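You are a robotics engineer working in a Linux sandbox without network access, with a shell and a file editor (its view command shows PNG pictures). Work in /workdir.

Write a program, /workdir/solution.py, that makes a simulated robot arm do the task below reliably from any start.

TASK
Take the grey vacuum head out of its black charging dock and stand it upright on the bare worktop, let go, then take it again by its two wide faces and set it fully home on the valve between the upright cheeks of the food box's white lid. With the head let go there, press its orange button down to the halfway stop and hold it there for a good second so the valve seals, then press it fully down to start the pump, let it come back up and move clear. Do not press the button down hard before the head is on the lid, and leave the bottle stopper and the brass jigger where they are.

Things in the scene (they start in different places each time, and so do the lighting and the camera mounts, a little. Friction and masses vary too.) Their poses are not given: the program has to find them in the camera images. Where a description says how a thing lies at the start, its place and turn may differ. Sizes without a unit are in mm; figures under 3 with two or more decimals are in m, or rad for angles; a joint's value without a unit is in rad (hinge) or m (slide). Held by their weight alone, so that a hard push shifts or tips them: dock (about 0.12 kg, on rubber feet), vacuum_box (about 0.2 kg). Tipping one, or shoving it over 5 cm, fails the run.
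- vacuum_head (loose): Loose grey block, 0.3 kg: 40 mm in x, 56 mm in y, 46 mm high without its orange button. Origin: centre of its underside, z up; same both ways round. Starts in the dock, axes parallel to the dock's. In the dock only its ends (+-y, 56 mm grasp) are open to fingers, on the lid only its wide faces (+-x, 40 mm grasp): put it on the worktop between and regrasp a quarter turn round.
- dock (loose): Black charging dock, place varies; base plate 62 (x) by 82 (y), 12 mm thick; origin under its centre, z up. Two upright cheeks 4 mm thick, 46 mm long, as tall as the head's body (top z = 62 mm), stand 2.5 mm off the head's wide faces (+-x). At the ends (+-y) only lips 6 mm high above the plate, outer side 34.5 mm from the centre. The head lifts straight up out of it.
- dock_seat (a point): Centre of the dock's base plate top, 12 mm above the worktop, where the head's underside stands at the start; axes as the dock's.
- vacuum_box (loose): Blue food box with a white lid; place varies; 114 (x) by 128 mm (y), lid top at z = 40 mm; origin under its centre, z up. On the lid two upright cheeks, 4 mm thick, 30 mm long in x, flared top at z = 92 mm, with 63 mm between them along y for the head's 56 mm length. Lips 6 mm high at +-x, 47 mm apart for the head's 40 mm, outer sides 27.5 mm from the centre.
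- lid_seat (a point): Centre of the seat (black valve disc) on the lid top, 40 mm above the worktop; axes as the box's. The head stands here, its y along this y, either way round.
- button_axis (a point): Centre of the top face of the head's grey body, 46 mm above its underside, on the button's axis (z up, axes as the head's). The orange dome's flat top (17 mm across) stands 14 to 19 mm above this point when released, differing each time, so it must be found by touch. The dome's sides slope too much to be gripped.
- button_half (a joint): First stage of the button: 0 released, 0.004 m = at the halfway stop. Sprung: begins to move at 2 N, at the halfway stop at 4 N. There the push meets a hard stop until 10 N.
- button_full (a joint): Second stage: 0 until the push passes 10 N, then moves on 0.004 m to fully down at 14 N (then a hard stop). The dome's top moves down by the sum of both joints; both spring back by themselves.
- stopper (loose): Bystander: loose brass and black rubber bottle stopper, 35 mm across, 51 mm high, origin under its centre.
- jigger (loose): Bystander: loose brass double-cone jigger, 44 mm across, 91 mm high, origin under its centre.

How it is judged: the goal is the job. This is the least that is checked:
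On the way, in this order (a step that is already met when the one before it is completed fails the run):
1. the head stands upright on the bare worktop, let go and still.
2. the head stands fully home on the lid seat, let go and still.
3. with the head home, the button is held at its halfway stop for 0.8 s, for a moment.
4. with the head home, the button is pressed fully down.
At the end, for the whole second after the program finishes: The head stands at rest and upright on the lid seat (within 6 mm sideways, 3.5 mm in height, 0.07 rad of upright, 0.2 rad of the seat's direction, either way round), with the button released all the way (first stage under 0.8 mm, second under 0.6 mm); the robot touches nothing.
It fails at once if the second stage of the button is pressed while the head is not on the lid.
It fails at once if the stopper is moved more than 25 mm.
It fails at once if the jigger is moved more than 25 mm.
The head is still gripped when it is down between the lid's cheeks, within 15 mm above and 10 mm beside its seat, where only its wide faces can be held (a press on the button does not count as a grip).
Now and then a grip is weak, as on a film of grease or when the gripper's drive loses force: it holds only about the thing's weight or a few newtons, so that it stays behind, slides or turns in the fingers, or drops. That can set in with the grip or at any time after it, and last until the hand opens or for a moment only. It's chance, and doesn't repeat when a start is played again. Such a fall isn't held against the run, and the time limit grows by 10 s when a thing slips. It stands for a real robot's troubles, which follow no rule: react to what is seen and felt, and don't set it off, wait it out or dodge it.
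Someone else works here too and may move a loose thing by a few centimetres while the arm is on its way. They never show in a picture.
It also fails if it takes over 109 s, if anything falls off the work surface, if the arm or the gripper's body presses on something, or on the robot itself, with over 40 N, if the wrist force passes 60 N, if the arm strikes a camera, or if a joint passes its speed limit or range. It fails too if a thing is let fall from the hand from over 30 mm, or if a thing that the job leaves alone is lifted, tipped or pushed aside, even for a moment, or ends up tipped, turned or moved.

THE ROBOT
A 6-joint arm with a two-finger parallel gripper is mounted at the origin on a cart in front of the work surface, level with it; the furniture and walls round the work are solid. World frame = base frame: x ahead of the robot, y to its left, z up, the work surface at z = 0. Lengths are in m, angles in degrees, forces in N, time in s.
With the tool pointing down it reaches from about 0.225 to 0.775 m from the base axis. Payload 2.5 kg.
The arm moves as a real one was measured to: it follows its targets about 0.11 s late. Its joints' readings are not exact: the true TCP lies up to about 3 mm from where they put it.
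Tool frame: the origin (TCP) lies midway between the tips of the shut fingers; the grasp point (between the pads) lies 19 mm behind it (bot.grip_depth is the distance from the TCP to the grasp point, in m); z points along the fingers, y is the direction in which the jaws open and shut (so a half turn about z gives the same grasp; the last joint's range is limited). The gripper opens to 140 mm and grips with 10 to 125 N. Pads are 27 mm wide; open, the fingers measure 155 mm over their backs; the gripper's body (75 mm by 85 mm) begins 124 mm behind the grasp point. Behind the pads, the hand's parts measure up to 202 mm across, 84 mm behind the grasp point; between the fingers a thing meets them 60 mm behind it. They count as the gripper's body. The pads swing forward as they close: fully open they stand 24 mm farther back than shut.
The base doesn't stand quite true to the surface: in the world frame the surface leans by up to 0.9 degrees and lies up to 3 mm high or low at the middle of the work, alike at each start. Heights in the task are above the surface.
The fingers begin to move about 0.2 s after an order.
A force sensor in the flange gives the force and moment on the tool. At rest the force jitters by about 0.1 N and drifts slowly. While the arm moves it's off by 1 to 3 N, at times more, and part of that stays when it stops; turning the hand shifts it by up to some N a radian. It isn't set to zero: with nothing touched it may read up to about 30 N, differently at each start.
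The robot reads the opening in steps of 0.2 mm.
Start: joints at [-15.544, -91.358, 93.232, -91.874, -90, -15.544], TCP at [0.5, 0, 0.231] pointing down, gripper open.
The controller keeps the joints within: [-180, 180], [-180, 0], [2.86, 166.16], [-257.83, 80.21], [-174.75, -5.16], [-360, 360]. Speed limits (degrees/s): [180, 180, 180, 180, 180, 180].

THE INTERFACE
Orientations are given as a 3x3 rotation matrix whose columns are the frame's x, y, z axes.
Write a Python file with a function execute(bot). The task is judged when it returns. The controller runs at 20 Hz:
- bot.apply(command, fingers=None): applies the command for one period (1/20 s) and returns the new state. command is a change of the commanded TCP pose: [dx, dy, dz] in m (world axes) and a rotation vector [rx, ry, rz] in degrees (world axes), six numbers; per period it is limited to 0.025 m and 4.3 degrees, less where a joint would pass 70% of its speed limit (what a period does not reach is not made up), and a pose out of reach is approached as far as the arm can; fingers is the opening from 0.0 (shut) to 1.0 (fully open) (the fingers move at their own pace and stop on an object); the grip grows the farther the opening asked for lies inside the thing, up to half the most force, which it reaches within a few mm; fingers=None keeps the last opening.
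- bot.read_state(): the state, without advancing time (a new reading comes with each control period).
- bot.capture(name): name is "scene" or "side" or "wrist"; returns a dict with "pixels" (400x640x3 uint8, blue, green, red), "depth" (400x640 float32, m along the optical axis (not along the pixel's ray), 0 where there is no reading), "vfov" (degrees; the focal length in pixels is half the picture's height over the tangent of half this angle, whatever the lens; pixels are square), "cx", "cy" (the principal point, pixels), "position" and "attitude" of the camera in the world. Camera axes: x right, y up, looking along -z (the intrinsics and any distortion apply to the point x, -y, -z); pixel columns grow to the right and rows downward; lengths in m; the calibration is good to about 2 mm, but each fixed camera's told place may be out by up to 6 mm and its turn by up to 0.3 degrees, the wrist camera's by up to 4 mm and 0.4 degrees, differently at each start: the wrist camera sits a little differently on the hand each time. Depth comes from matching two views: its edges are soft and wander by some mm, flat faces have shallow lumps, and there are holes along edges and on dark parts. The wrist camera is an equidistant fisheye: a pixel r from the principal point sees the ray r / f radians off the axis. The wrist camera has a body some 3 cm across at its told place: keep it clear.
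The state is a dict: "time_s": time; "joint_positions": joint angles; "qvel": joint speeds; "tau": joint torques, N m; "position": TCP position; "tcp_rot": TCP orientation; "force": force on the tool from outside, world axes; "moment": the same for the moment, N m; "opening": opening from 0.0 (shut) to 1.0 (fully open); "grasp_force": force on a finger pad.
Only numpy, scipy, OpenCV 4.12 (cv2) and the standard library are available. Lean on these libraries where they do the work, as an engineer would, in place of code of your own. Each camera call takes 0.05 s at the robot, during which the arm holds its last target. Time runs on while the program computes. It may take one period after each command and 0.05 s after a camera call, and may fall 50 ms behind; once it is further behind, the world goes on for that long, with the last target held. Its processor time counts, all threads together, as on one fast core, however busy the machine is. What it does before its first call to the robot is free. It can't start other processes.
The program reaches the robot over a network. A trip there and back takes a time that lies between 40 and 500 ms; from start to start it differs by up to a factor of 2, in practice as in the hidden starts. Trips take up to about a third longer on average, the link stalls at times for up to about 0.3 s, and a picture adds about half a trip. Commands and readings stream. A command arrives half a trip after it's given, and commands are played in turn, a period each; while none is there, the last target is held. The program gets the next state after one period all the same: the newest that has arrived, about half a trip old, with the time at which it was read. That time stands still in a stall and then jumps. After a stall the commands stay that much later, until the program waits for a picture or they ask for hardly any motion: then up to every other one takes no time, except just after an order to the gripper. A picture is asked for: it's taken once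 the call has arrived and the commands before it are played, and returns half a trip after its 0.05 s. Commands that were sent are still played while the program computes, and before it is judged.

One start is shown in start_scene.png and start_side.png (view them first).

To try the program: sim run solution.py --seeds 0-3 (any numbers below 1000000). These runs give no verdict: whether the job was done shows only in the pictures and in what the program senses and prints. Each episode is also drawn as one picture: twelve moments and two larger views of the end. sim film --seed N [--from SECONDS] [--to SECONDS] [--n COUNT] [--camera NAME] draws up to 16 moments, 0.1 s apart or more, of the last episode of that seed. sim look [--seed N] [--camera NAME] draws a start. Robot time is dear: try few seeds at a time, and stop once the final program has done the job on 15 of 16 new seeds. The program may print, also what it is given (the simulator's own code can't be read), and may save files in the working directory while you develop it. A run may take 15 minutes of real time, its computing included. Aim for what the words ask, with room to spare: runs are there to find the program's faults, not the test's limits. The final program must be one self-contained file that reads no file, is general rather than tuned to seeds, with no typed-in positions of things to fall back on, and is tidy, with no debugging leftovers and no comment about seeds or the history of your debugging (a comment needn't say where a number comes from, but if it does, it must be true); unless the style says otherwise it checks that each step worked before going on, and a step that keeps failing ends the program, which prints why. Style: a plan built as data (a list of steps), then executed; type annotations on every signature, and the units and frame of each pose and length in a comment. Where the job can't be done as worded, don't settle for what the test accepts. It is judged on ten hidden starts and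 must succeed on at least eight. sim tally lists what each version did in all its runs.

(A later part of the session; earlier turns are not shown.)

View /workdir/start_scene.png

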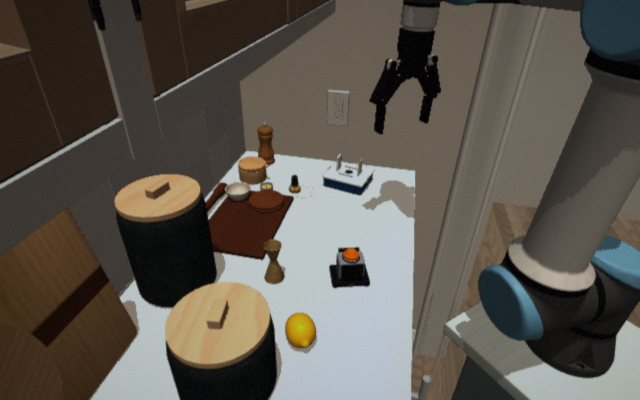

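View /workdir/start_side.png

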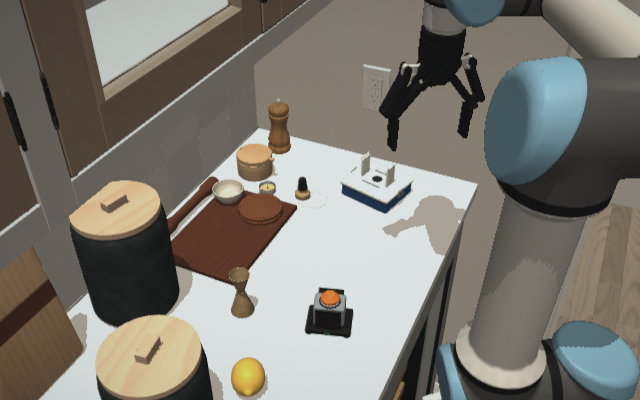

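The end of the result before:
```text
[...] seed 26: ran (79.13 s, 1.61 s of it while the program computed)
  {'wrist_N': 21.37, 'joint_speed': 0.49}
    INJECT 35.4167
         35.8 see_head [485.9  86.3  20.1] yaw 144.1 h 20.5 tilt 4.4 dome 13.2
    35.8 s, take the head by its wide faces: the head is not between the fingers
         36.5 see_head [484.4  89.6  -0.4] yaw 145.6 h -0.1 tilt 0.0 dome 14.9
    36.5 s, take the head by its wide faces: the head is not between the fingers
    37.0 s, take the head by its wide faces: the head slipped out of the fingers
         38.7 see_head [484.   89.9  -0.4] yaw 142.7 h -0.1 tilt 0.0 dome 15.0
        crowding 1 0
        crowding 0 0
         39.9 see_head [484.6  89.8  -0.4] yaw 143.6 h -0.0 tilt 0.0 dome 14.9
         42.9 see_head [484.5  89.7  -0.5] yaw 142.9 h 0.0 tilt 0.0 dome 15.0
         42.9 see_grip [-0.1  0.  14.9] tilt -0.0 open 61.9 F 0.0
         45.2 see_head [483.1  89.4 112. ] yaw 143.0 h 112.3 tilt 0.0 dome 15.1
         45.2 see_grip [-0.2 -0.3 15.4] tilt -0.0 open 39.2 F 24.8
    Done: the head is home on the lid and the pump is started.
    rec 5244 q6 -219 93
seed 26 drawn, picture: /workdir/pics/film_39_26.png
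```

```bash
cd /workdir; cat solution.py | head -420; awk 'length>100{print FILENAME":"NR": "length}' solution.py; python3 -m pyflakes solution.py
```

```bash
cd /workdir; tail -n +421 solution.py
```

View /workdir/pics/film_37_23.png

```text
"""Move the vacuum head from its dock to the food box's lid and start the pump.

Lengths are in m, forces in N, times in s and angles in rad unless marked otherwise.
Points and poses are in the world frame unless marked otherwise. A "height" is measured
from the worktop along its normal. The pose of the head is that of its underside's centre.
"""
from __future__ import annotations

from collections import Counter, deque
from dataclasses import dataclass
from typing import Any, Callable

import cv2
import numpy as np
from scipy.optimize import least_squares
from scipy.spatial.transform import Rotation

Array = np.ndarray
X, Y, Z = 0, 1, 2

# The things (m, each in its own frame).
HEAD_SIZE = np.array([0.040, 0.056, 0.046])
DOME_RISE = 0.019           # the dome's top above the head's body, at most
DOME_CONE = 0.010           # the dome's top above its widest circle
DOME_RADIUS = 0.0165        # of that circle
DOCK_PLATE = np.array([0.062, 0.082])
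DOCK_SEAT = 0.012           # height
DOCK_TOP = 0.062            # height
LID_SIZE = np.array([0.114, 0.128])
LID_SEAT = 0.040            # height
LID_TOP = 0.092             # height of the cheeks' tops
LID_CHEEK = 0.0335          # the cheeks' distance from the seat along y
LIP = 0.006                 # the lips' tops above the seat
BUTTON_STAGE = 0.004        # travel of each stage

# The robot.
PERIOD = 0.05               # s
FULL_OPENING = 0.140        # m
REACH = (0.25, 0.78)        # m from the base axis
TRAVEL_SPEED = 0.30         # m/s, peak
CARRY_SPEED = 0.20          # m/s, peak
ACCELERATION = 0.8          # m/s^2, peak
TURN_SPEED = np.radians(78)  # rad/s, peak

# The way of working.
TIP_HEIGHT = 0.016          # m, fingertips above the head's underside in a grasp
JAW_GAP = 0.011             # m, between each open pad and the head
SQUEEZE = 0.0018            # m, the opening asked for lies this far inside the head
HOVER_GAP = 0.010           # m, fingertips above the dome while looking
LOOK_HEIGHT = 0.125         # m, of the TCP for a first look from above
CARRY_GAP = 0.020           # m, the carried head's underside above the cheeks
SPOT_ROOM = 0.075           # m, radius of bare worktop wanted for the regrasp
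FIRM_GRIP = 10.0            # N on a pad, at least
BUMP_FORCE = 6.0            # N, an unplanned touch
REST_FORCE = 4.5            # N, the head's weight is on its support
SPRING_FORCE = 3.5          # N, the first stage about 3 mm down
HALF_FORCE = 7.0            # N, midway between the halfway stop (4) and the second stage (10)
HALF_HOLD = 1.5             # s
FULL_FORCE = 17.0           # N, past the second stage's end (14)
STIFFNESS = 16000.0         # N/m, at most, of the arm against a hard stop
UPRIGHT = np.radians(3.5)   # rad, most tilt of a head that stands
ATTEMPTS = 5                # per step


class Setback(Exception):
    """A step did not work; the message says why."""


# ---------------------------------------------------------------- geometry

@dataclass(frozen=True)
class Pose:
    """A frame: origin p (m) and axes as the columns of R, both in the parent frame."""
    p: Array
    R: Array

    def __matmul__(self, other: Pose) -> Pose:
        return Pose(self.p + self.R @ other.p, self.R @ other.R)

    def inverse(self) -> Pose:
        return Pose(-self.R.T @ self.p, self.R.T)

    def local(self, points: Array) -> Array:
        """Points of the parent frame (m) in this frame."""
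        return (points - self.p) @ self.R

    def shifted(self, offset: Array) -> Pose:
        """This frame moved by an offset (m, parent frame)."""
        return Pose(self.p + offset, self.R)


def unit(v: Array) -> Array:
    return v / np.linalg.norm(v)


def angle_between(a: Array, b: Array) -> float:
    return float(np.arccos(np.clip(unit(a) @ unit(b), -1.0, 1.0)))


def axes_from(z: Array, y: Array) -> Array:
    """Right-handed axes with this z, and a y as near to the given one as can be."""
    x = unit(np.cross(y, z))
    return np.column_stack([x, np.cross(unit(z), x), unit(z)])


def turn(vector: Array) -> Array:
    """The rotation matrix of a rotation vector (rad)."""
    return Rotation.from_rotvec(vector).as_matrix()


def yawed(pose: Pose, angle: float) -> Pose:
    """The frame turned about its own z."""
    return Pose(pose.p, pose.R @ turn(np.array([0.0, 0.0, angle])))


def agree(a: Pose, b: Pose) -> bool:
    """Whether two measurements of a pose are near enough to be of a thing that lies still."""
    return bool(np.linalg.norm(a.p - b.p) < 0.008
                and angle_between(a.R[:, Y], b.R[:, Y]) < np.radians(10))


def fit_plane(points: Array, plane: Pose, bands: tuple[float, ...]) -> Pose:
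    """Refine a plane (a frame's xy) on the points within ever narrower bands (m) of it."""
    for band in bands:
        near = points[np.abs(plane.local(points)[:, Z]) < band].astype(float)
        if len(near) < 30:
            raise Setback("a flat face is not where it should be in the picture")
        normal = np.linalg.eigh(np.cov(near.T))[1][:, 0]
        normal *= np.sign(normal @ plane.R[:, Z])
        origin = plane.p + normal * (normal @ (near.mean(axis=0) - plane.p))
        plane = Pose(origin, axes_from(normal, plane.R[:, Y]))
    return plane


def fit_rectangle(plane: Pose, points: Array, inside: Array, size: Array, pinned: bool) -> Pose:
    """The rectangle (size in m) in a plane that best parts the inside points from the rest.

    The search starts at the plane's origin; if pinned, only the turn is sought.
    """
    stride = max(1, len(points) // 2500)
    xy, label = plane.local(points[::stride])[:, :2], np.where(inside[::stride], 1.0, -1.0)

    def misfit(q: Array, blur: float) -> Array:  # q: turn (rad), x, y (m, plane frame)
        c, s = np.cos(q[0]), np.sin(q[0])
        own = (xy if pinned else xy - q[1:]) @ np.array([[c, -s], [s, c]])
        return np.tanh((size / 2 - np.abs(own)).min(axis=1) / blur) - label

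    starts = [np.array([a, 0.0, 0.0]) for a in np.radians(np.arange(0, 180, 6))]
    best = min(starts, key=lambda q: np.sum(misfit(q, 0.004) ** 2))
    fits = []
    for q in (best, best + [np.pi / 2, 0.0, 0.0]):
        for blur in (0.006, 0.0015):
            fit = least_squares(misfit, q, args=(blur,), x_scale=[1.0, 0.05, 0.05], max_nfev=12)
            q = fit.x
        fits.append(fit)
    q = min(fits, key=lambda f: f.cost).x
    return yawed(plane if pinned else plane.shifted(plane.R[:, :2] @ q[1:]), q[0])


# ---------------------------------------------------------------- seeing

@dataclass
class View:
    """One picture as a cloud: arrays of rows x columns (x 3)."""
    eye: Array          # m, the camera's place
    rays: Array         # the step in the world for each m of depth
    points: Array       # m
    valid: Array        # has a depth reading
    hsv: Array
    table: Pose         # its xy plane is the worktop
    height: Array       # m above the worktop

    def on_plane(self, mask: Array, plane: Pose) -> Array:
        """Where the rays of the masked pixels meet a plane (m)."""
        rays, normal = self.rays[mask], plane.R[:, Z]
        return self.eye + rays * ((plane.p - self.eye) @ normal / (rays @ normal))[:, None]

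    def around(self, centre: Array, radius: float) -> Array:
        """Mask of the readings within a horizontal radius (m) of a point."""
        dx, dy = (self.points[..., i] - np.float32(centre[i]) for i in (X, Y))
        return self.valid & (dx * dx + dy * dy < radius ** 2)

    def level(self, point: Array, height: float) -> Pose:
        """The level frame at a height (m) straight above or below a point."""
        rise = height - self.table.local(point)[Z]
        return Pose(point + rise * self.table.R[:, Z], self.table.R)


class Cameras:
    """Turns pictures into views, allowing for the wrist camera's mounting error."""

    def __init__(self, bot: Any) -> None:
        self.bot = bot
        self.lenses: dict[str, Array] = {}
        self.mount_shift = np.zeros(3)      # m, tool frame
        self.mount_turn = np.zeros(3)       # rad, tool frame

    def view(self, name: str, tool: Pose) -> View:
        shot = self.bot.capture(name)
        eye, attitude = shot["position"], shot["attitude"]
        if name == "wrist":
            eye = eye + tool.R @ self.mount_shift
            attitude = turn(tool.R @ self.mount_turn) @ attitude
        if name not in self.lenses:
            self.lenses[name] = self._lens(shot, fisheye=name == "wrist")
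        rays = cv2.transform(self.lenses[name], attitude)
        points = rays * shot["depth"][..., None] + eye.astype(np.float32)
        valid = shot["depth"] > 0
        table = self._worktop(points[::4, ::4][valid[::4, ::4]], tool.p)
        normal = table.R[:, Z]
        height = cv2.transform(points, np.append(normal, -normal @ table.p)[None])
        hsv = cv2.cvtColor(shot["pixels"], cv2.COLOR_BGR2HSV)
        return View(eye, rays, points, valid, hsv, table, height)

    @staticmethod
    def _lens(shot: dict[str, Any], fisheye: bool) -> Array:
        """Each pixel's ray in the camera frame, scaled to unit depth."""
        rows, columns = shot["depth"].shape
        focal = rows / 2 / np.tan(np.radians(shot["vfov"]) / 2)
        x, y = np.meshgrid((np.arange(columns) - shot["cx"]) / focal,
                           (np.arange(rows) - shot["cy"]) / focal)
        off_axis = np.maximum(np.hypot(x, y), 1e-9)
        stretch = np.tan(off_axis) / off_axis if fisheye else 1.0
        return np.dstack([x * stretch, -y * stretch, -np.ones_like(x)]).astype(np.float32)

    @staticmethod
    def _worktop(points: Array, centre: Array) -> Pose:
        """The worktop's plane within 0.25 m of a point."""
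        points = points[(np.abs(points[:, Z]) < 0.025)
                        & (np.linalg.norm(points[:, :2] - centre[:2], axis=1) < 0.25)]
        if len(points) < 100:
            raise Setback("the worktop is not in the picture")
        guess = Pose(np.append(centre[:2], np.median(points[:, Z])), np.eye(3))
        return fit_plane(points, guess, (0.006, 0.004, 0.003, 0.002))


def blobs(mask: Array, least: int) -> list[Array]:
    """The mask's connected parts of at least so many pixels, largest first."""
    _, labels, stats, _ = cv2.connectedComponentsWithStats(mask.astype(np.uint8))
    order = 1 + np.argsort(-stats[1:, cv2.CC_STAT_AREA])
    return [labels == i for i in order[:12] if stats[i, cv2.CC_STAT_AREA] >= least]


def grown(mask: Array, pixels: int) -> Array:
    return cv2.dilate(mask.astype(np.uint8), np.ones((2 * pixels + 1,) * 2, np.uint8)) > 0


def in_reach(point: Array) -> bool:
    return bool(REACH[0] < np.hypot(point[X], point[Y]) < REACH[1])


def find_dome(view: View, least: int) -> Array:
    """Mask of the button: the most vivid small orange patch above the work."""
    orange = cv2.inRange(view.hsv, (5, 105, 35), (15, 255, 255)) > 0
    orange &= ~view.valid | ((view.height > 0.004) & (view.height < 0.20))
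    found = []
    for patch in blobs(orange, least):
        points = view.points[patch & view.valid]
        if len(points) < least / 2:
            continue
        centre = np.median(points, axis=0)
        spread = np.percentile(np.linalg.norm(points - centre, axis=1), 70)
        hue, saturation, value = np.median(view.hsv[patch], axis=0)
        raised = view.table.local(centre)[Z] > 0.035
        if raised and in_reach(centre) and 0.006 < spread < 0.022 and 7 <= hue <= 13:
            found.append((saturation * value * np.sqrt(len(points)), patch))
    if not found:
        raise Setback("no button in sight: the head is hidden or has fallen over")
    return max(found, key=lambda item: item[0])[1]


def spot_head(view: View) -> Array:
    """Rough place of the button (m), from afar."""
    return np.median(view.points[find_dome(view, 25) & view.valid], axis=0).astype(float)


def spot_box(view: View) -> Array:
    """Rough place of the lid (m), from afar: a pale, level face beside a blue wall."""
    blue = cv2.inRange(view.hsv, (98, 65, 20), (125, 255, 255)) > 0
    pale = (view.hsv[..., 1] < 60) & (np.abs(view.height - LID_SEAT) < 0.010)
    for wall in blobs(blue & view.valid & (np.abs(view.height - 0.02) < 0.03), 30):
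        centre = np.median(view.points[wall], axis=0)
        lids = blobs(pale & view.around(centre, 0.15), 250)
        if lids and in_reach(centre):
            return view.points[lids[0]].mean(axis=0).astype(float)
    raise Setback("the box is not in the picture")


@dataclass(frozen=True)
class Head:
    pose: Pose
    dome: float     # m, the dome's top above the body
    height: float   # m, of the underside's centre
    tilt: float     # rad from upright

    def stands_at(self, height: float) -> bool:
        """Whether it is upright on a support of this height (m)."""
        return abs(self.height - height) < 0.0025 and self.tilt < UPRIGHT


def top_face(view: View, dome: Array) -> Pose:
    """The plane of the body's top face: the one below the dome with most points on it."""
    centre = np.median(view.points[dome & view.valid], axis=0).astype(float)
    solid = cv2.medianBlur(view.height, 3)
    smooth = np.abs(solid - cv2.blur(solid, (5, 5))) < 0.0006
    points = view.points[view.around(centre, 0.038) & smooth & ~grown(dome, 3)].astype(float)
    distance = np.linalg.norm(points - centre, axis=1)
    points = points[(distance > 0.0225) & (distance < 0.038)]   # outside the button's collar
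    if len(points) < 100:
        raise Setback("the head's body is hidden")
    a, b, c = points[np.random.default_rng(0).integers(len(points), size=(3, 1200))]
    normals = np.cross(b - a, c - a)
    normals /= np.linalg.norm(normals, axis=1, keepdims=True) + 1e-12
    normals *= np.sign(np.sum(normals * (view.eye - a), axis=1))[:, None]
    rise = np.sum(normals * (centre - a), axis=1)
    offsets = (points[::3] - centre) @ normals.T + rise
    votes = np.sum(np.abs(offsets) < 0.001, axis=0) * ((rise > 0.007) & (rise < 0.021))
    best = int(np.argmax(votes))
    if votes[best] < 40:
        raise Setback("the head's top face is not in the picture")
    plane = Pose(centre - rise[best] * normals[best], axes_from(normals[best], b[best] - a[best]))
    return fit_plane(points, plane, (0.0015, 0.0012, 0.0012))


def measure_head(view: View) -> Head:
    """The head's pose from a wrist view nearby."""
    dome = find_dome(view, 150)
    face = top_face(view, dome)
    up = face.R[:, Z]
    rise = float(np.percentile(face.local(view.points[dome & view.valid])[:, Z], 85))
    if not DOME_RISE - 0.008 < rise < DOME_RISE + 0.003:
        raise Setback("the head's top face cannot be made out")
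    rim = view.on_plane(dome, face.shifted((rise - DOME_CONE) * up))
    centre, radius = cv2.minEnclosingCircle(face.local(rim)[:, :2].astype(np.float32))
    if abs(radius - DOME_RADIUS) > 0.004:
        raise Setback("the head's button is partly hidden")
    face = face.shifted(face.R[:, :2] @ centre)
    tilt = angle_between(up, view.table.R[:, Z])
    docked = abs(view.table.local(face.p)[Z] - HEAD_SIZE[Z] - DOCK_SEAT) < 0.003 and tilt < UPRIGHT
    if docked or tilt < np.radians(2):   # less than the depth's lumps can tell
        up, tilt = view.table.R[:, Z], 0.0
    base = face.p - HEAD_SIZE[Z] * up
    height = float(view.table.local(base)[Z])
    if docked:
        # The dock's cheeks blur the body's outline, but its plate lies the same way.
        near = view.around(base, 0.075) & (view.height < DOCK_TOP + 0.004)
        outline = fit_rectangle(view.level(base, 0.0), view.points[near],
                                view.height[near] > DOCK_SEAT / 2, DOCK_PLATE, pinned=True)
    else:
        near = view.around(face.p, 0.07)
        above = face.local(view.points[near])[:, Z]
        points = view.on_plane(near, face)
        keep = (above < 0.003) & (np.linalg.norm(points - face.p, axis=1) < 0.042)
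        outline = fit_rectangle(face, points[keep], above[keep] > -0.006, HEAD_SIZE[:2], pinned=True)
    return Head(Pose(base, axes_from(up, outline.R[:, Y])), rise, height, tilt)


def measure_seat(view: View, hidden: Array, guess: Array) -> Pose:
    """The lid seat's pose from a wrist view near a guess (m); hidden masks the hand."""
    clear = view.around(guess, 0.18) & ~hidden
    lids = blobs(clear & (np.abs(view.height - LID_SEAT) < 0.004) & (view.hsv[..., 1] < 90), 2000)
    if not lids:
        raise Setback("the lid is not in the picture")
    outline = view.points[lids[0]]
    centre = cv2.minAreaRect(outline[:, :2].copy())[0]
    plane = view.level(np.append(centre, outline[0, Z]), LID_SEAT)
    near = clear & view.around(plane.p, 0.14) & (view.height < LID_SEAT + 0.008)
    near &= grown(lids[0], 14)
    seat = fit_rectangle(plane, view.on_plane(near, plane), view.height[near] > 0.75 * LID_SEAT,
                         LID_SIZE, pinned=False)
    tall = seat.local(view.points[clear & (np.abs(view.height - LID_TOP + 0.012) < 0.014)])
    on_cheek = (np.abs(tall[:, X]) < 0.017) & (np.abs(np.abs(tall[:, Y]) - LID_CHEEK) < 0.007)
    if on_cheek.sum() < 30:
        raise Setback("the lid's cheeks do not match its outline")
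    return seat


class Floor:
    """A grid over the work that tells where the worktop was last seen bare."""
    CELL = 0.008    # m
    SIDE = 250      # cells; the base is at the grid's centre

    def __init__(self) -> None:
        self.bare = np.zeros((self.SIDE, self.SIDE), np.uint8)
        line = (np.arange(self.SIDE) - self.SIDE / 2 + 0.5) * self.CELL
        self.centres = np.dstack(np.meshgrid(line, line, indexing="ij"))    # m

    def _cells(self, points: Array) -> tuple[Array, ...]:
        index = np.floor(points[..., :2] / self.CELL + self.SIDE / 2).astype(int)
        return tuple(np.clip(index, 0, self.SIDE - 1).T)

    def update(self, view: View, hidden: Array) -> None:
        seen = view.around(view.eye, 0.35) & ~hidden
        self.bare[self._cells(view.points[seen & (np.abs(view.height) < 0.004)])] = 1
        self.bare[self._cells(view.points[seen & (view.height > 0.007)])] = 0

    def _room(self) -> Array:
        return cv2.distanceTransform(self.bare, cv2.DIST_L2, 5) * self.CELL

    def room_at(self, point: Array) -> float:
        """The radius (m) of bare worktop round a point."""
        return float(self._room()[self._cells(point)])

    def spot_near(self, point: Array) -> Array:
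        """The place (m, x and y) nearest to a point that has room for the regrasp."""
        distance = np.linalg.norm(self.centres - point[:2], axis=2)
        distance[self._room() < SPOT_ROOM] = np.inf
        spot = self.centres.reshape(-1, 2)[np.argmin(distance)]
        if np.isinf(distance.min()) or not in_reach(spot):
            raise Setback("no bare place on the worktop is in sight")
        return spot


# ---------------------------------------------------------------- moving

class Arm:
    """Streams poses of the TCP to the robot. Its readings arrive late."""

    def __init__(self, bot: Any) -> None:
        self.bot = bot
solution.py:354: 101
solution.py:481: 104
solution.py:521: 106
solution.py:700: 102
```

```text
        self.state: dict[str, Any] = bot.read_state()
        self.target = Pose(self.state["position"], self.state["tcp_rot"])   # last commanded
        self.held_width: float | None = None    # m, of the thing between the pads
        self.delay = 0.5                        # s, from a command to the reading that shows it
        self.trail: deque[Array] = deque([self.target.p], maxlen=25)    # m, newest first

    @property
    def opening(self) -> float:
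        """Between the pads (m)."""
        return self.state["opening"] * FULL_OPENING

    def tick(self, pose: Pose, opening: float | None = None) -> None:
        """Command a pose, and perhaps an opening (m), for one period."""
        spin = Rotation.from_matrix(pose.R @ self.target.R.T).as_rotvec(degrees=True)
        fingers = None if opening is None else opening / FULL_OPENING
        self.state = self.bot.apply([*(pose.p - self.target.p), *spin], fingers)
        self.target = pose
        self._follow_trail()
        if self.held_width is not None and self.opening < self.held_width - SQUEEZE + 0.0003:
            self.held_width = None
            raise Setback("the head slipped out of the fingers")

    def _follow_trail(self) -> None:
        """Match the newest reading with the command it shows, which times the link."""
        self.trail.appendleft(self.target.p)
        trail = np.array(self.trail)
        misses = np.linalg.norm(trail - self.state["position"], axis=1)
        age = int(np.argmin(misses))
        if misses[age] > 0.02:
            self._adopt_reading()
            raise Setback("the arm strayed from its path")
        steps = np.linalg.norm(np.diff(trail[max(age - 1, 0):age + 2], axis=0), axis=1)
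        if len(steps) == 2 and steps.min() > 0.001:
            self.delay += 0.05 * ((age + 1) * PERIOD - self.delay)

    def _adopt_reading(self) -> None:
        """Take where the arm comes to rest as the commanded pose."""
        for _ in range(self.trail.maxlen):
            self.state = self.bot.apply([0.0] * 6)
        self.target = Pose(self.state["position"], self.state["tcp_rot"])
        self.trail.appendleft(self.target.p)

    def wait(self, seconds: float) -> Array:
        """Hold still while the robot's clock runs on; gives the mean force (N)."""
        end, forces = self.state["time_s"] + seconds, []
        while not forces or self.state["time_s"] < end:
            self.tick(self.target)
            forces.append(self.state["force"])
        return np.mean(forces, axis=0)

    def settle(self) -> None:
        """Wait until the readings show the arm at rest at its target."""
        for _ in range(40):
            self.tick(self.target)
            if (np.linalg.norm(self.state["position"] - self.target.p) < 0.0008
                    and np.abs(self.state["qvel"]).max() < 0.6):
                return
        self._adopt_reading()

    def swing_to(self, goal: Pose) -> tuple[float, float]:
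        """The shortest turn about the vertical to a pose, and the last joint's angle after it (rad)."""
        q = Rotation.from_matrix(goal.R @ self.target.R.T).as_quat(canonical=True)
        swing = 2 * np.arctan2(q[Z], q[3])
        base = np.arctan2(goal.p[Y], goal.p[X]) - np.arctan2(self.target.p[Y], self.target.p[X])
        return swing, np.radians(self.state["joint_positions"][5]) + base - swing

    def move(self, goal: Pose, opening: float | None = None) -> None:
        """Go to a pose along a straight line, with a smooth start and stop; opening in m."""
        start = self.target
        shift = goal.p - start.p
        distance = float(np.linalg.norm(shift))
        swing, wrist = self.swing_to(goal)
        # Turn the long way if need be; the empty hand arrives with room for further turns.
        limit = 190 if distance > 0.08 and self.held_width is None else 320     # degrees
        if abs(wrist) > np.radians(limit) and abs(swing) > 0.5:
            swing += 2 * np.pi * np.sign(wrist)
        spin = np.array([0.0, 0.0, swing])
        lean = Rotation.from_matrix(goal.R @ (turn(spin) @ start.R).T).as_rotvec()
        speed = TRAVEL_SPEED if self.held_width is None else CARRY_SPEED
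        seconds = max(np.pi / 2 * max(distance / speed, np.linalg.norm(spin + lean) / TURN_SPEED),
                      np.pi * np.sqrt(distance / (2 * ACCELERATION)))
        count = int(seconds / PERIOD) + 1
        for share in 0.5 - 0.5 * np.cos(np.pi * np.arange(1, count + 1) / count):
            axes = turn(share * lean) @ turn(share * spin) @ start.R
            self.tick(Pose(start.p + share * shift, axes), opening)
            opening = None

    def feel(self, goal: Array, overshoot: float, touched: Callable[[], bool]) -> bool:
        """Go straight to a point (m) until the readings show a touch; tells whether they did.

        The pace is such that the command is only the overshoot (m) further on by the time
        a touch is known, and the arm stands still while no new readings come.
        """
        step = overshoot / self.delay * PERIOD
        read_at, linger = -1.0, self.delay
        while linger > 0:
            fresh, read_at = self.state["time_s"] > read_at, self.state["time_s"]
            left = goal - self.target.p
            if np.linalg.norm(left) < 1e-7:
                linger -= PERIOD * fresh
            self.tick(self.target.shifted(left * min(1.0, fresh * step / (np.linalg.norm(left) + 1e-12))))
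            if touched():
                return True
        return False

    def pushed(self, zero: Array, limit: float) -> Callable[[], bool]:
        """A test for a force that differs from its zero by more than a limit (N)."""
        return lambda: bool(np.linalg.norm(self.state["force"] - zero) > limit)

    def yield_to_touch(self) -> None:
        """Take back what was commanded beyond the newest reading."""
        self.tick(Pose(self.state["position"], self.target.R))

    def zero(self) -> Array:
        """The force reading (N) at rest."""
        self.settle()
        return self.wait(0.15)

    def set_fingers(self, opening: float) -> None:
        """Ask for an opening (m) and wait until the fingers have got there or stopped."""
        self.held_width = None
        self.tick(self.target, opening)
        start, deadline = self.opening, self.state["time_s"] + 2.5
        while self.state["time_s"] < deadline and abs(self.opening - opening) > 0.0005:
            before = self.opening
            self.wait(0.15)
            if abs(self.opening - before) < 0.0003 and abs(self.opening - start) > 0.001:
                return


def tip_setback(opening: float) -> float:
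    """How far (m) the fingertips stand behind the TCP at an opening (m)."""
    return 0.024 * (opening / FULL_OPENING) ** 2.4


# ---------------------------------------------------------------- the job

class Job:
    """The robot and what it knows of the scene."""

    def __init__(self, bot: Any) -> None:
        self.arm = Arm(bot)
        self.cameras = Cameras(bot)
        self.floor = Floor()
        self.table = Pose(np.zeros(3), np.eye(3))   # its xy plane is the worktop
        self.middle = np.zeros(3)                   # m, midway between dock and box
        self.button = np.zeros(3)                   # m, where the button was last seen
        self.seat = Pose(np.zeros(3), np.eye(3))    # the lid seat as last seen
        self.head: Head | None = None               # as last seen
        self.jaw_axis = Y                           # the head's axis that the jaws close along
        self.grip = Pose(np.zeros(3), np.eye(3))    # the held head as last seen, tool frame
        self.has_stood = False                      # on the worktop, let go
        self.seated_by_hand = False
        self.pump_started = False

    @property
    def up(self) -> Array:
        return self.table.R[:, Z]

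    def at_height(self, point: Array, height: float) -> Array:
        """The point (m) at a height (m) straight above or below another."""
        return point + (height - self.table.local(point)[Z]) * self.up

    def hand_axes(self, point: Array, down: Array, jaws: Array) -> Array:
        """Tool axes at a point (m), the better of the two ways round.

        Out at the dock or the box the camera faces the middle, away from the walls;
        in the middle the hand turns least, and rather unwinds its last joint.
        """
        inward = (self.middle - point)[:2]

        def cost(axes: Array) -> float:
            swing, wrist = self.arm.swing_to(Pose(point, axes))
            if np.linalg.norm(inward) > 0.09:
                return 0.08 * abs(swing) - axes[:2, X] @ unit(inward)
            return abs(swing) + 0.3 * abs(wrist)

        return min((axes_from(down, jaws), axes_from(down, -jaws)), key=cost)

    def viewpoint(self, point: Array, height: float) -> Pose:
        """The hand at a height (m) above a point (m), its camera toward the middle."""
        jaws = np.cross(self.up, self.middle - point)
        return Pose(self.at_height(point, height), self.hand_axes(point, -self.up, jaws))

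    def hand_mask(self, view: View) -> Array:
        """The pixels of a wrist view that show the hand and what it holds."""
        into_tool = self.arm.target.inverse()
        own = cv2.transform(view.points, np.column_stack([into_tool.R, into_tool.p]))
        x, y, z = np.abs(own[..., X]), np.abs(own[..., Y]), own[..., Z]
        mask = (y < 0.115) & (((z < 0.004) & (x < 0.022)) | ((z < -0.07) & (x < 0.06)))
        if self.arm.held_width is not None:
            mask |= (x < 0.04) & (y < 0.04) & (z < 2 * TIP_HEIGHT)
        return grown(mask & view.valid, 4)

    def look(self) -> View:
        """A wrist view with the arm at rest."""
        for _ in range(5):
            self.arm.tick(self.arm.target)
        view = self.cameras.view("wrist", self.arm.target)
        self.table = view.table
        self.floor.update(view, self.hand_mask(view))
        return view

    def see_head(self, view: View) -> Head:
        self.head = measure_head(view)
        self.button = self.head.pose.p + (HEAD_SIZE[Z] + self.head.dome) * self.head.pose.R[:, Z]
        return self.head

    def see_seat(self, view: View) -> Pose:
        self.seat = measure_seat(view, self.hand_mask(view), self.seat.p)
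        return self.seat

    def see_grip(self, view: View) -> Pose:
        """The held head's pose in the tool frame."""
        grip = self.arm.target.inverse() @ self.see_head(view).pose
        top = grip.p + HEAD_SIZE[Z] * grip.R[:, Z]
        if abs(top[Y]) > 0.006 or abs(top[X]) > 0.04 or top[Z] > 0.004:
            raise Setback("the head is not between the fingers")
        # The pads square the head's faces more truly than the picture shows them.
        jaws = np.array([0.0, 1.0, 0.0])
        up = unit(grip.R[:, Z] * [1.0, 0.0, 1.0])
        axes = axes_from(up, jaws if self.jaw_axis == Y else np.cross(up, jaws))
        self.grip = Pose(top - HEAD_SIZE[Z] * up, axes)
        return self.grip

    def from_afar(self, spot: Callable[[View], Array]) -> Array:
        """Find a thing (m) with whichever fixed camera sees it."""
        try:
            return spot(self.cameras.view("side", self.arm.target))
        except Setback:
            return spot(self.cameras.view("scene", self.arm.target))

    def rise_to(self, height: float) -> None:
        """Take the TCP straight up to a height (m), if it is lower."""
        tool = self.arm.target
        if self.table.local(tool.p)[Z] < height:
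            self.arm.move(Pose(self.at_height(tool.p, height), tool.R))

    def lift_head(self, obstacle: float) -> None:
        """Lift the held head clear of things of a height (m), and of the lid if that is near."""
        if np.linalg.norm((self.arm.target.p - self.seat.p)[:2]) < 0.13:
            obstacle = LID_TOP
        self.rise_to(obstacle + CARRY_GAP + max(self.grip.p[Z], TIP_HEIGHT))

    def descend(self, goal: Array, overshoot: float, what: str) -> None:
        """Go down to a point (m) with nothing expected in the way; overshoot in m."""
        arm = self.arm
        if arm.feel(goal, overshoot, arm.pushed(arm.zero(), BUMP_FORCE)):
            arm.yield_to_touch()
            arm.move(arm.target.shifted(0.004 * self.up))
            raise Setback(f"something was in the way of {what}")

    def let_go(self) -> None:
        """Open the fingers and lift them clear of the button."""
        self.arm.set_fingers(HEAD_SIZE[self.jaw_axis] + 2 * JAW_GAP)
        clear = HEAD_SIZE[Z] + DOME_RISE + HOVER_GAP - TIP_HEIGHT
        self.arm.move(self.arm.target.shifted(-clear * self.arm.target.R[:, Z]))

    def is_home(self, head: Head) -> bool:
        """Whether the head stands on the lid seat, within its lips."""
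        aside = np.linalg.norm(self.seat.local(head.pose.p)[:2])
        aligned = abs(head.pose.R[:, Y] @ self.seat.R[:, Y]) > np.cos(0.17)
        return bool(head.stands_at(LID_SEAT) and aside < 0.0055 and aligned)


def survey(job: Job) -> None:
    """Find the head and the box roughly, then the lid seat from above."""
    job.look()
    job.button, box = job.from_afar(spot_head), job.from_afar(spot_box)
    job.middle = (job.button + box) / 2
    job.seat = Pose(box, np.eye(3))
    job.arm.move(job.viewpoint(box, LOOK_HEIGHT), HEAD_SIZE[Y] + 2 * JAW_GAP)
    job.see_seat(job.look())


def calibrate(job: Job) -> None:
    """Find the wrist camera's mounting error, which turns with the hand as the scene does not."""
    above = job.viewpoint(job.button, LOOK_HEIGHT)
    tools = sorted((yawed(above, a) for a in np.radians([-50, 50])),
                   key=lambda tool: -np.cos(job.arm.swing_to(tool)[1]))   # last joint nearest 0 first
    eyes, normals, heads = [], [], []
    for tool in tools:
        job.arm.move(tool)
        view = job.look()
        heads.append(job.see_head(view).pose.p)
        eyes.append(view.eye)
        normals.append(view.table.R[:, Z])
    change = (tools[0].R - tools[1].R)[:, :2]
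    tip = np.linalg.lstsq(change, np.cross(normals[0], normals[1]), rcond=None)[0]
    heads = [eye + turn(tool.R[:, :2] @ tip) @ (head - eye)
             for eye, tool, head in zip(eyes, tools, heads)]
    shift = np.linalg.lstsq(change, heads[1] - heads[0], rcond=None)[0]
    if np.linalg.norm(shift) > 0.008 or np.linalg.norm(tip) > np.radians(1.0):
        raise Setback("the head moved between the two views")
    job.cameras.mount_turn[:2] += tip
    job.cameras.mount_shift[:2] += shift


def grasp_pose(job: Job, head: Head, axis: int) -> Pose:
    """The TCP's pose for gripping the head across one of its axes."""
    up = head.pose.R[:, Z]
    tips = head.pose.p + (TIP_HEIGHT - tip_setback(HEAD_SIZE[axis])) * up
    return Pose(tips, job.hand_axes(tips, -up, head.pose.R[:, axis]))


def take(job: Job, axis: int) -> None:
    """Grip the head across one of its axes and lift it clear."""
    arm, width = job.arm, HEAD_SIZE[axis]
    job.jaw_axis = axis
    reach_in = HEAD_SIZE[Z] + DOME_RISE + HOVER_GAP - TIP_HEIGHT
    grasp = grasp_pose(job, job.head, axis)
    for _ in range(ATTEMPTS):
        arm.move(grasp.shifted(-reach_in * grasp.R[:, Z]), width + 2 * JAW_GAP)
        aimed, grasp = grasp, grasp_pose(job, job.see_head(job.look()), axis)
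        if agree(grasp, aimed):
            break
    else:
        raise Setback("the head keeps moving")
    arm.move(grasp.shifted(-reach_in * grasp.R[:, Z]))
    job.descend(grasp.p, 0.014, "the fingers")
    job.see_grip(job.look())
    if np.linalg.norm(grasp_pose(job, job.head, axis).p - grasp.p) > 0.005:
        raise Setback("the head is not midway between the fingers")
    arm.set_fingers(width - SQUEEZE)
    if abs(arm.opening - width) > 0.002 or arm.state["grasp_force"] < FIRM_GRIP:
        arm.set_fingers(width + 2 * JAW_GAP)
        raise Setback("the grip did not take")
    arm.held_width = width


def take_by_ends(job: Job) -> None:
    """Grip the head by its ends and lift it out of the dock, or from wherever it fell."""
    take(job, job.jaw_axis)
    job.lift_head(DOCK_TOP)
    job.see_grip(job.look())


def take_by_wide_faces(job: Job) -> None:
    """Grip the head by its wide faces and lift it as high as the lid's cheeks need."""
    take(job, X)
    job.lift_head(LID_TOP)
    job.see_grip(job.look())
    if not grip_is_sound(job):
        raise Setback("the head has shifted in the fingers")


def grip_is_sound(job: Job) -> bool:
    """Whether the head is held firmly, deeply and squarely enough to go over the box."""
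    return bool(job.grip.p[Z] < TIP_HEIGHT + 0.008
                and angle_between(job.grip.R[:, Z], np.array([0.0, 0.0, -1.0])) < np.radians(10)
                and job.arm.state["grasp_force"] > FIRM_GRIP)


def set_down(job: Job, place: Pose, lip: float) -> None:
    """Lower the held head from above a pose until it rests there, past a lip (m high)."""
    arm = job.arm

    def tool_at(gap: float) -> Pose:    # gap: m, the head above its place
        return place.shifted(gap * job.up) @ job.grip.inverse()

    arm.move(tool_at(place.local((arm.target @ job.grip).p)[Z]))
    job.descend(tool_at(lip + 0.008).p, 0.014, "the head")
    job.see_grip(job.look())
    arm.move(tool_at(lip + 0.004))
    job.descend(tool_at(0.0018).p, 0.0015, "the head")
    if arm.feel(tool_at(-0.003).p, 0.0005, arm.pushed(arm.state["force"], REST_FORCE)):
        arm.yield_to_touch()
    elif not job.see_head(job.look()).stands_at(job.table.local(place.p)[Z]):
        # A weak grip passes on no push, so the picture has the last word.
        raise Setback("the head met no support")


def stand_on_worktop(job: Job) -> None:
    """Carry the head to a bare place, stand it there and let go."""
    arm = job.arm
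    job.lift_head(DOCK_TOP)
    wanted = job.middle - 0.04 * unit(job.middle)   # toward the robot, out from the furniture
    for _ in range(ATTEMPTS):
        spot = np.append(job.floor.spot_near(wanted), 0.0)
        arm.move(Pose(job.at_height(spot, job.table.local(arm.target.p)[Z]), arm.target.R))
        job.see_grip(job.look())
        if job.floor.room_at(spot) > SPOT_ROOM - 0.015:
            break
    else:
        raise Setback("the worktop does not stay bare")
    upright = axes_from(job.up, (arm.target @ job.grip).R[:, Y])
    set_down(job, Pose(job.at_height(spot, 0.0), upright), 0.0)
    job.let_go()
    if not job.see_head(job.look()).stands_at(0.0):
        raise Setback("the head does not stand on the worktop")
    job.has_stood = True


def seat_for_hand(job: Job) -> Pose:
    """The lid seat, the way round that keeps the camera off the walls."""
    camera_side = job.hand_axes(job.seat.p, -job.up, job.seat.R[:, X])[:, X]
    return max((yawed(job.seat, a) for a in (0.0, np.pi)),
               key=lambda seat: (seat @ job.grip.inverse()).R[:, X] @ camera_side)


def seat_on_lid(job: Job) -> None:
    """Carry the head over the lid, lower it home between the cheeks and let go."""
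    job.lift_head(LID_TOP)
    seat = seat_for_hand(job)
    # Turn first: that keeps the time over the box's edge, where a drop topples the head, short.
    job.arm.move(Pose(job.arm.target.p, (seat @ job.grip.inverse()).R))
    for _ in range(ATTEMPTS):
        job.arm.move(seat.shifted((LID_TOP - LID_SEAT + CARRY_GAP) * job.up) @ job.grip.inverse())
        view = job.look()
        job.see_grip(view)
        job.see_seat(view)
        aimed, seat = seat, seat_for_hand(job)
        if agree(seat, aimed):
            break
    else:
        raise Setback("the box keeps moving")
    set_down(job, seat, LIP)
    job.seated_by_hand = True
    job.let_go()
    check_home(job)


def check_home(job: Job) -> Head:
    view = job.look()
    head = job.see_head(view)
    job.see_seat(view)
    if not job.is_home(head):
        raise Setback("the head is not home on the lid")
    return head


def touch_button(job: Job) -> Array:
    """Feel for the button with the shut fingers; gives the TCP's last place (m) above it."""
    arm = job.arm
    arm.set_fingers(0.0)
    arm.move(Pose(job.button + 0.007 * job.up, arm.target.R))
    wrist_feels = arm.pushed(arm.zero(), 3.5)
    pad_zero, free_at = arm.state["grasp_force"], [arm.state["position"]]

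    def touched() -> bool:
        if arm.state["grasp_force"] > pad_zero + 0.4 or wrist_feels():
            return True
        free_at.append(arm.state["position"])
        return False

    if not arm.feel(job.button - 0.007 * job.up, 0.0016, touched):
        raise Setback("the fingers did not find the button")
    return free_at[-1]


def hold_halfway(job: Job, zero: Array) -> None:
    """Keep the push between the halfway stop and the second stage for a good second."""
    arm, held = job.arm, 0.0
    arm.wait(arm.delay + 0.1)
    for _ in range(24):
        error = HALF_FORCE - (arm.wait(0.25) - zero) @ job.up
        held = held + 0.25 if abs(error) < 1.5 else 0.0
        if held >= HALF_HOLD:
            return
        if held == 0.0:
            arm.tick(arm.target.shifted(-error / STIFFNESS * job.up))
            arm.wait(arm.delay + 0.1)
    raise Setback("the push would not stay at the halfway stop")


def press_button(job: Job) -> None:
    """Press the button to its halfway stop, hold it there, then press it fully down."""
    arm, up = job.arm, job.up
    top = touch_button(job)

    def travel() -> float:  # m, of the button
        return float((top - arm.state["position"]) @ up)

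    def push_over(limit: float) -> Callable[[], bool]:  # limit: N
        return lambda: bool((arm.state["force"] - zero) @ up > limit)

    # The spring's known force sets the sensor's zero afresh just short of the stop.
    arm.move(Pose(top - 0.0035 * up, arm.target.R))
    arm.wait(arm.delay)
    zero = arm.wait(0.25) - SPRING_FORCE * up
    if not arm.feel(top - 0.008 * up, 0.0002, push_over(HALF_FORCE - 2.0)):
        raise Setback("the button has no halfway stop where it should")
    hold_halfway(job, zero)
    halfway = travel()
    if abs(halfway - BUTTON_STAGE) > 0.002:
        raise Setback("the button stopped elsewhere than halfway")
    bottomed = arm.feel(top - 0.013 * up, 0.0007, push_over(FULL_FORCE))
    arm.wait(0.3)
    if not bottomed or travel() - halfway < BUTTON_STAGE - 0.0002:
        raise Setback("the button did not go fully down")
    job.pump_started = True


def move_clear(job: Job) -> None:
    """Let the button come up, move away and see that all is as it should be."""
    released = job.head.dome
    job.rise_to(LOOK_HEIGHT + 0.01)
    job.arm.set_fingers(HEAD_SIZE[X] + 2 * JAW_GAP)
    if check_home(job).dome < released - 0.002:
        raise Setback("the button has not come back up")


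# ---------------------------------------------------------------- recovery

def crowding(job: Job, view: View, head: Head, axis: int) -> int:
    """How many readings lie where the fingers would go to grip the head across an axis."""
    near = view.around(head.pose.p, 0.10)
    body = near.copy()
    body[near] = np.all(np.abs(head.pose.local(view.points[near]) - [0.0, 0.0, 0.04])
                        < [HEAD_SIZE[X] / 2, HEAD_SIZE[Y] / 2, 0.03], axis=1)
    others = near & ~grown(body, 4) & ~job.hand_mask(view)  # without the head's soft edge
    own = grasp_pose(job, head, axis).local(view.points[others])
    aside = np.abs(own[:, Y]) - HEAD_SIZE[axis] / 2
    return int(np.sum((np.abs(own[:, X]) < 0.015) & (aside > 0.004) & (aside < JAW_GAP + 0.012)
                      & (own[:, Z] < 0.0) & (own[:, Z] > -0.06)))


def find_head_again(job: Job) -> View:
    """Raise the empty hand and measure the head from above, from a second side if need be."""
    arm = job.arm
    job.rise_to(LOOK_HEIGHT)
    arm.set_fingers(HEAD_SIZE[Y] + 2 * JAW_GAP)
    try:
        button = spot_head(job.look())
    except Setback:
        button = job.from_afar(spot_head)
    if np.linalg.norm((button - arm.target.p)[:2]) > 0.15:
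        raise Setback("the head is not near where it was lost")
    above = job.at_height(button, max(LOOK_HEIGHT, job.table.local(button)[Z] + 0.03))

    def look_with(jaws: Array) -> View:
        job.rise_to(job.table.local(above)[Z])
        arm.move(Pose(above, job.hand_axes(above, -job.up, jaws)))
        view = job.look()
        job.see_head(view)
        return view

    try:
        return look_with(arm.target.R[:, Y])
    except Setback:
        return look_with(arm.target.R[:, X])


def regroup(job: Job) -> Callable[[Job], None]:
    """Get clear after a setback, see how things stand and give the action to go on with."""
    if job.arm.held_width is not None:
        job.lift_head(DOCK_TOP)
        job.see_grip(job.look())
        if job.has_stood and job.jaw_axis == X and grip_is_sound(job):
            return seat_on_lid
        return stand_on_worktop
    view = find_head_again(job)
    head = job.head
    if head.height > LID_SEAT / 2:
        job.see_seat(view)
    if job.is_home(head) and job.seated_by_hand:
        return move_clear if job.pump_started else press_button
    job.seated_by_hand = job.pump_started = False
    job.has_stood |= head.stands_at(0.0)
    in_the_way = {axis: crowding(job, view, head, axis) for axis in (Y, X)}
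    job.jaw_axis = min(in_the_way, key=in_the_way.get)
    if job.has_stood and (job.jaw_axis == X or in_the_way[X] < 10):
        return take_by_wide_faces
    return take_by_ends


# ---------------------------------------------------------------- the plan

@dataclass(frozen=True)
class Step:
    name: str
    action: Callable[[Job], None]   # raises Setback unless it has worked
    regroups: bool = True           # after a setback, look where to go on; else just repeat


PLAN = [
    Step("find the head and the box", survey, regroups=False),
    Step("calibrate the wrist camera", calibrate, regroups=False),
    Step("take the head by its ends", take_by_ends),
    Step("stand the head on the worktop", stand_on_worktop),
    Step("take the head by its wide faces", take_by_wide_faces),
    Step("set the head home on the lid", seat_on_lid),
    Step("press the button in two stages", press_button),
    Step("move clear", move_clear),
]


def execute(bot: Any) -> None:
    """Run the plan, going back after a setback, until it is done or a step keeps failing."""
    job, failures = Job(bot), Counter()
    actions = [step.action for step in PLAN]
    index, must_regroup = 0, False
    while index < len(PLAN):
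        try:
            if must_regroup:
                index = actions.index(regroup(job))
            PLAN[index].action(job)
            index, must_regroup = index + 1, False
        except Setback as setback:
            step = PLAN[index]
            print(f"{job.arm.state['time_s']:.1f} s, {step.name}: {setback}")
            failures[step.name] += 1
            if failures[step.name] >= ATTEMPTS:
                print(f"Giving up: cannot {step.name}.")
                return
            must_regroup = step.regroups
    print("Done: the head is home on the lid and the pump is started.")
```

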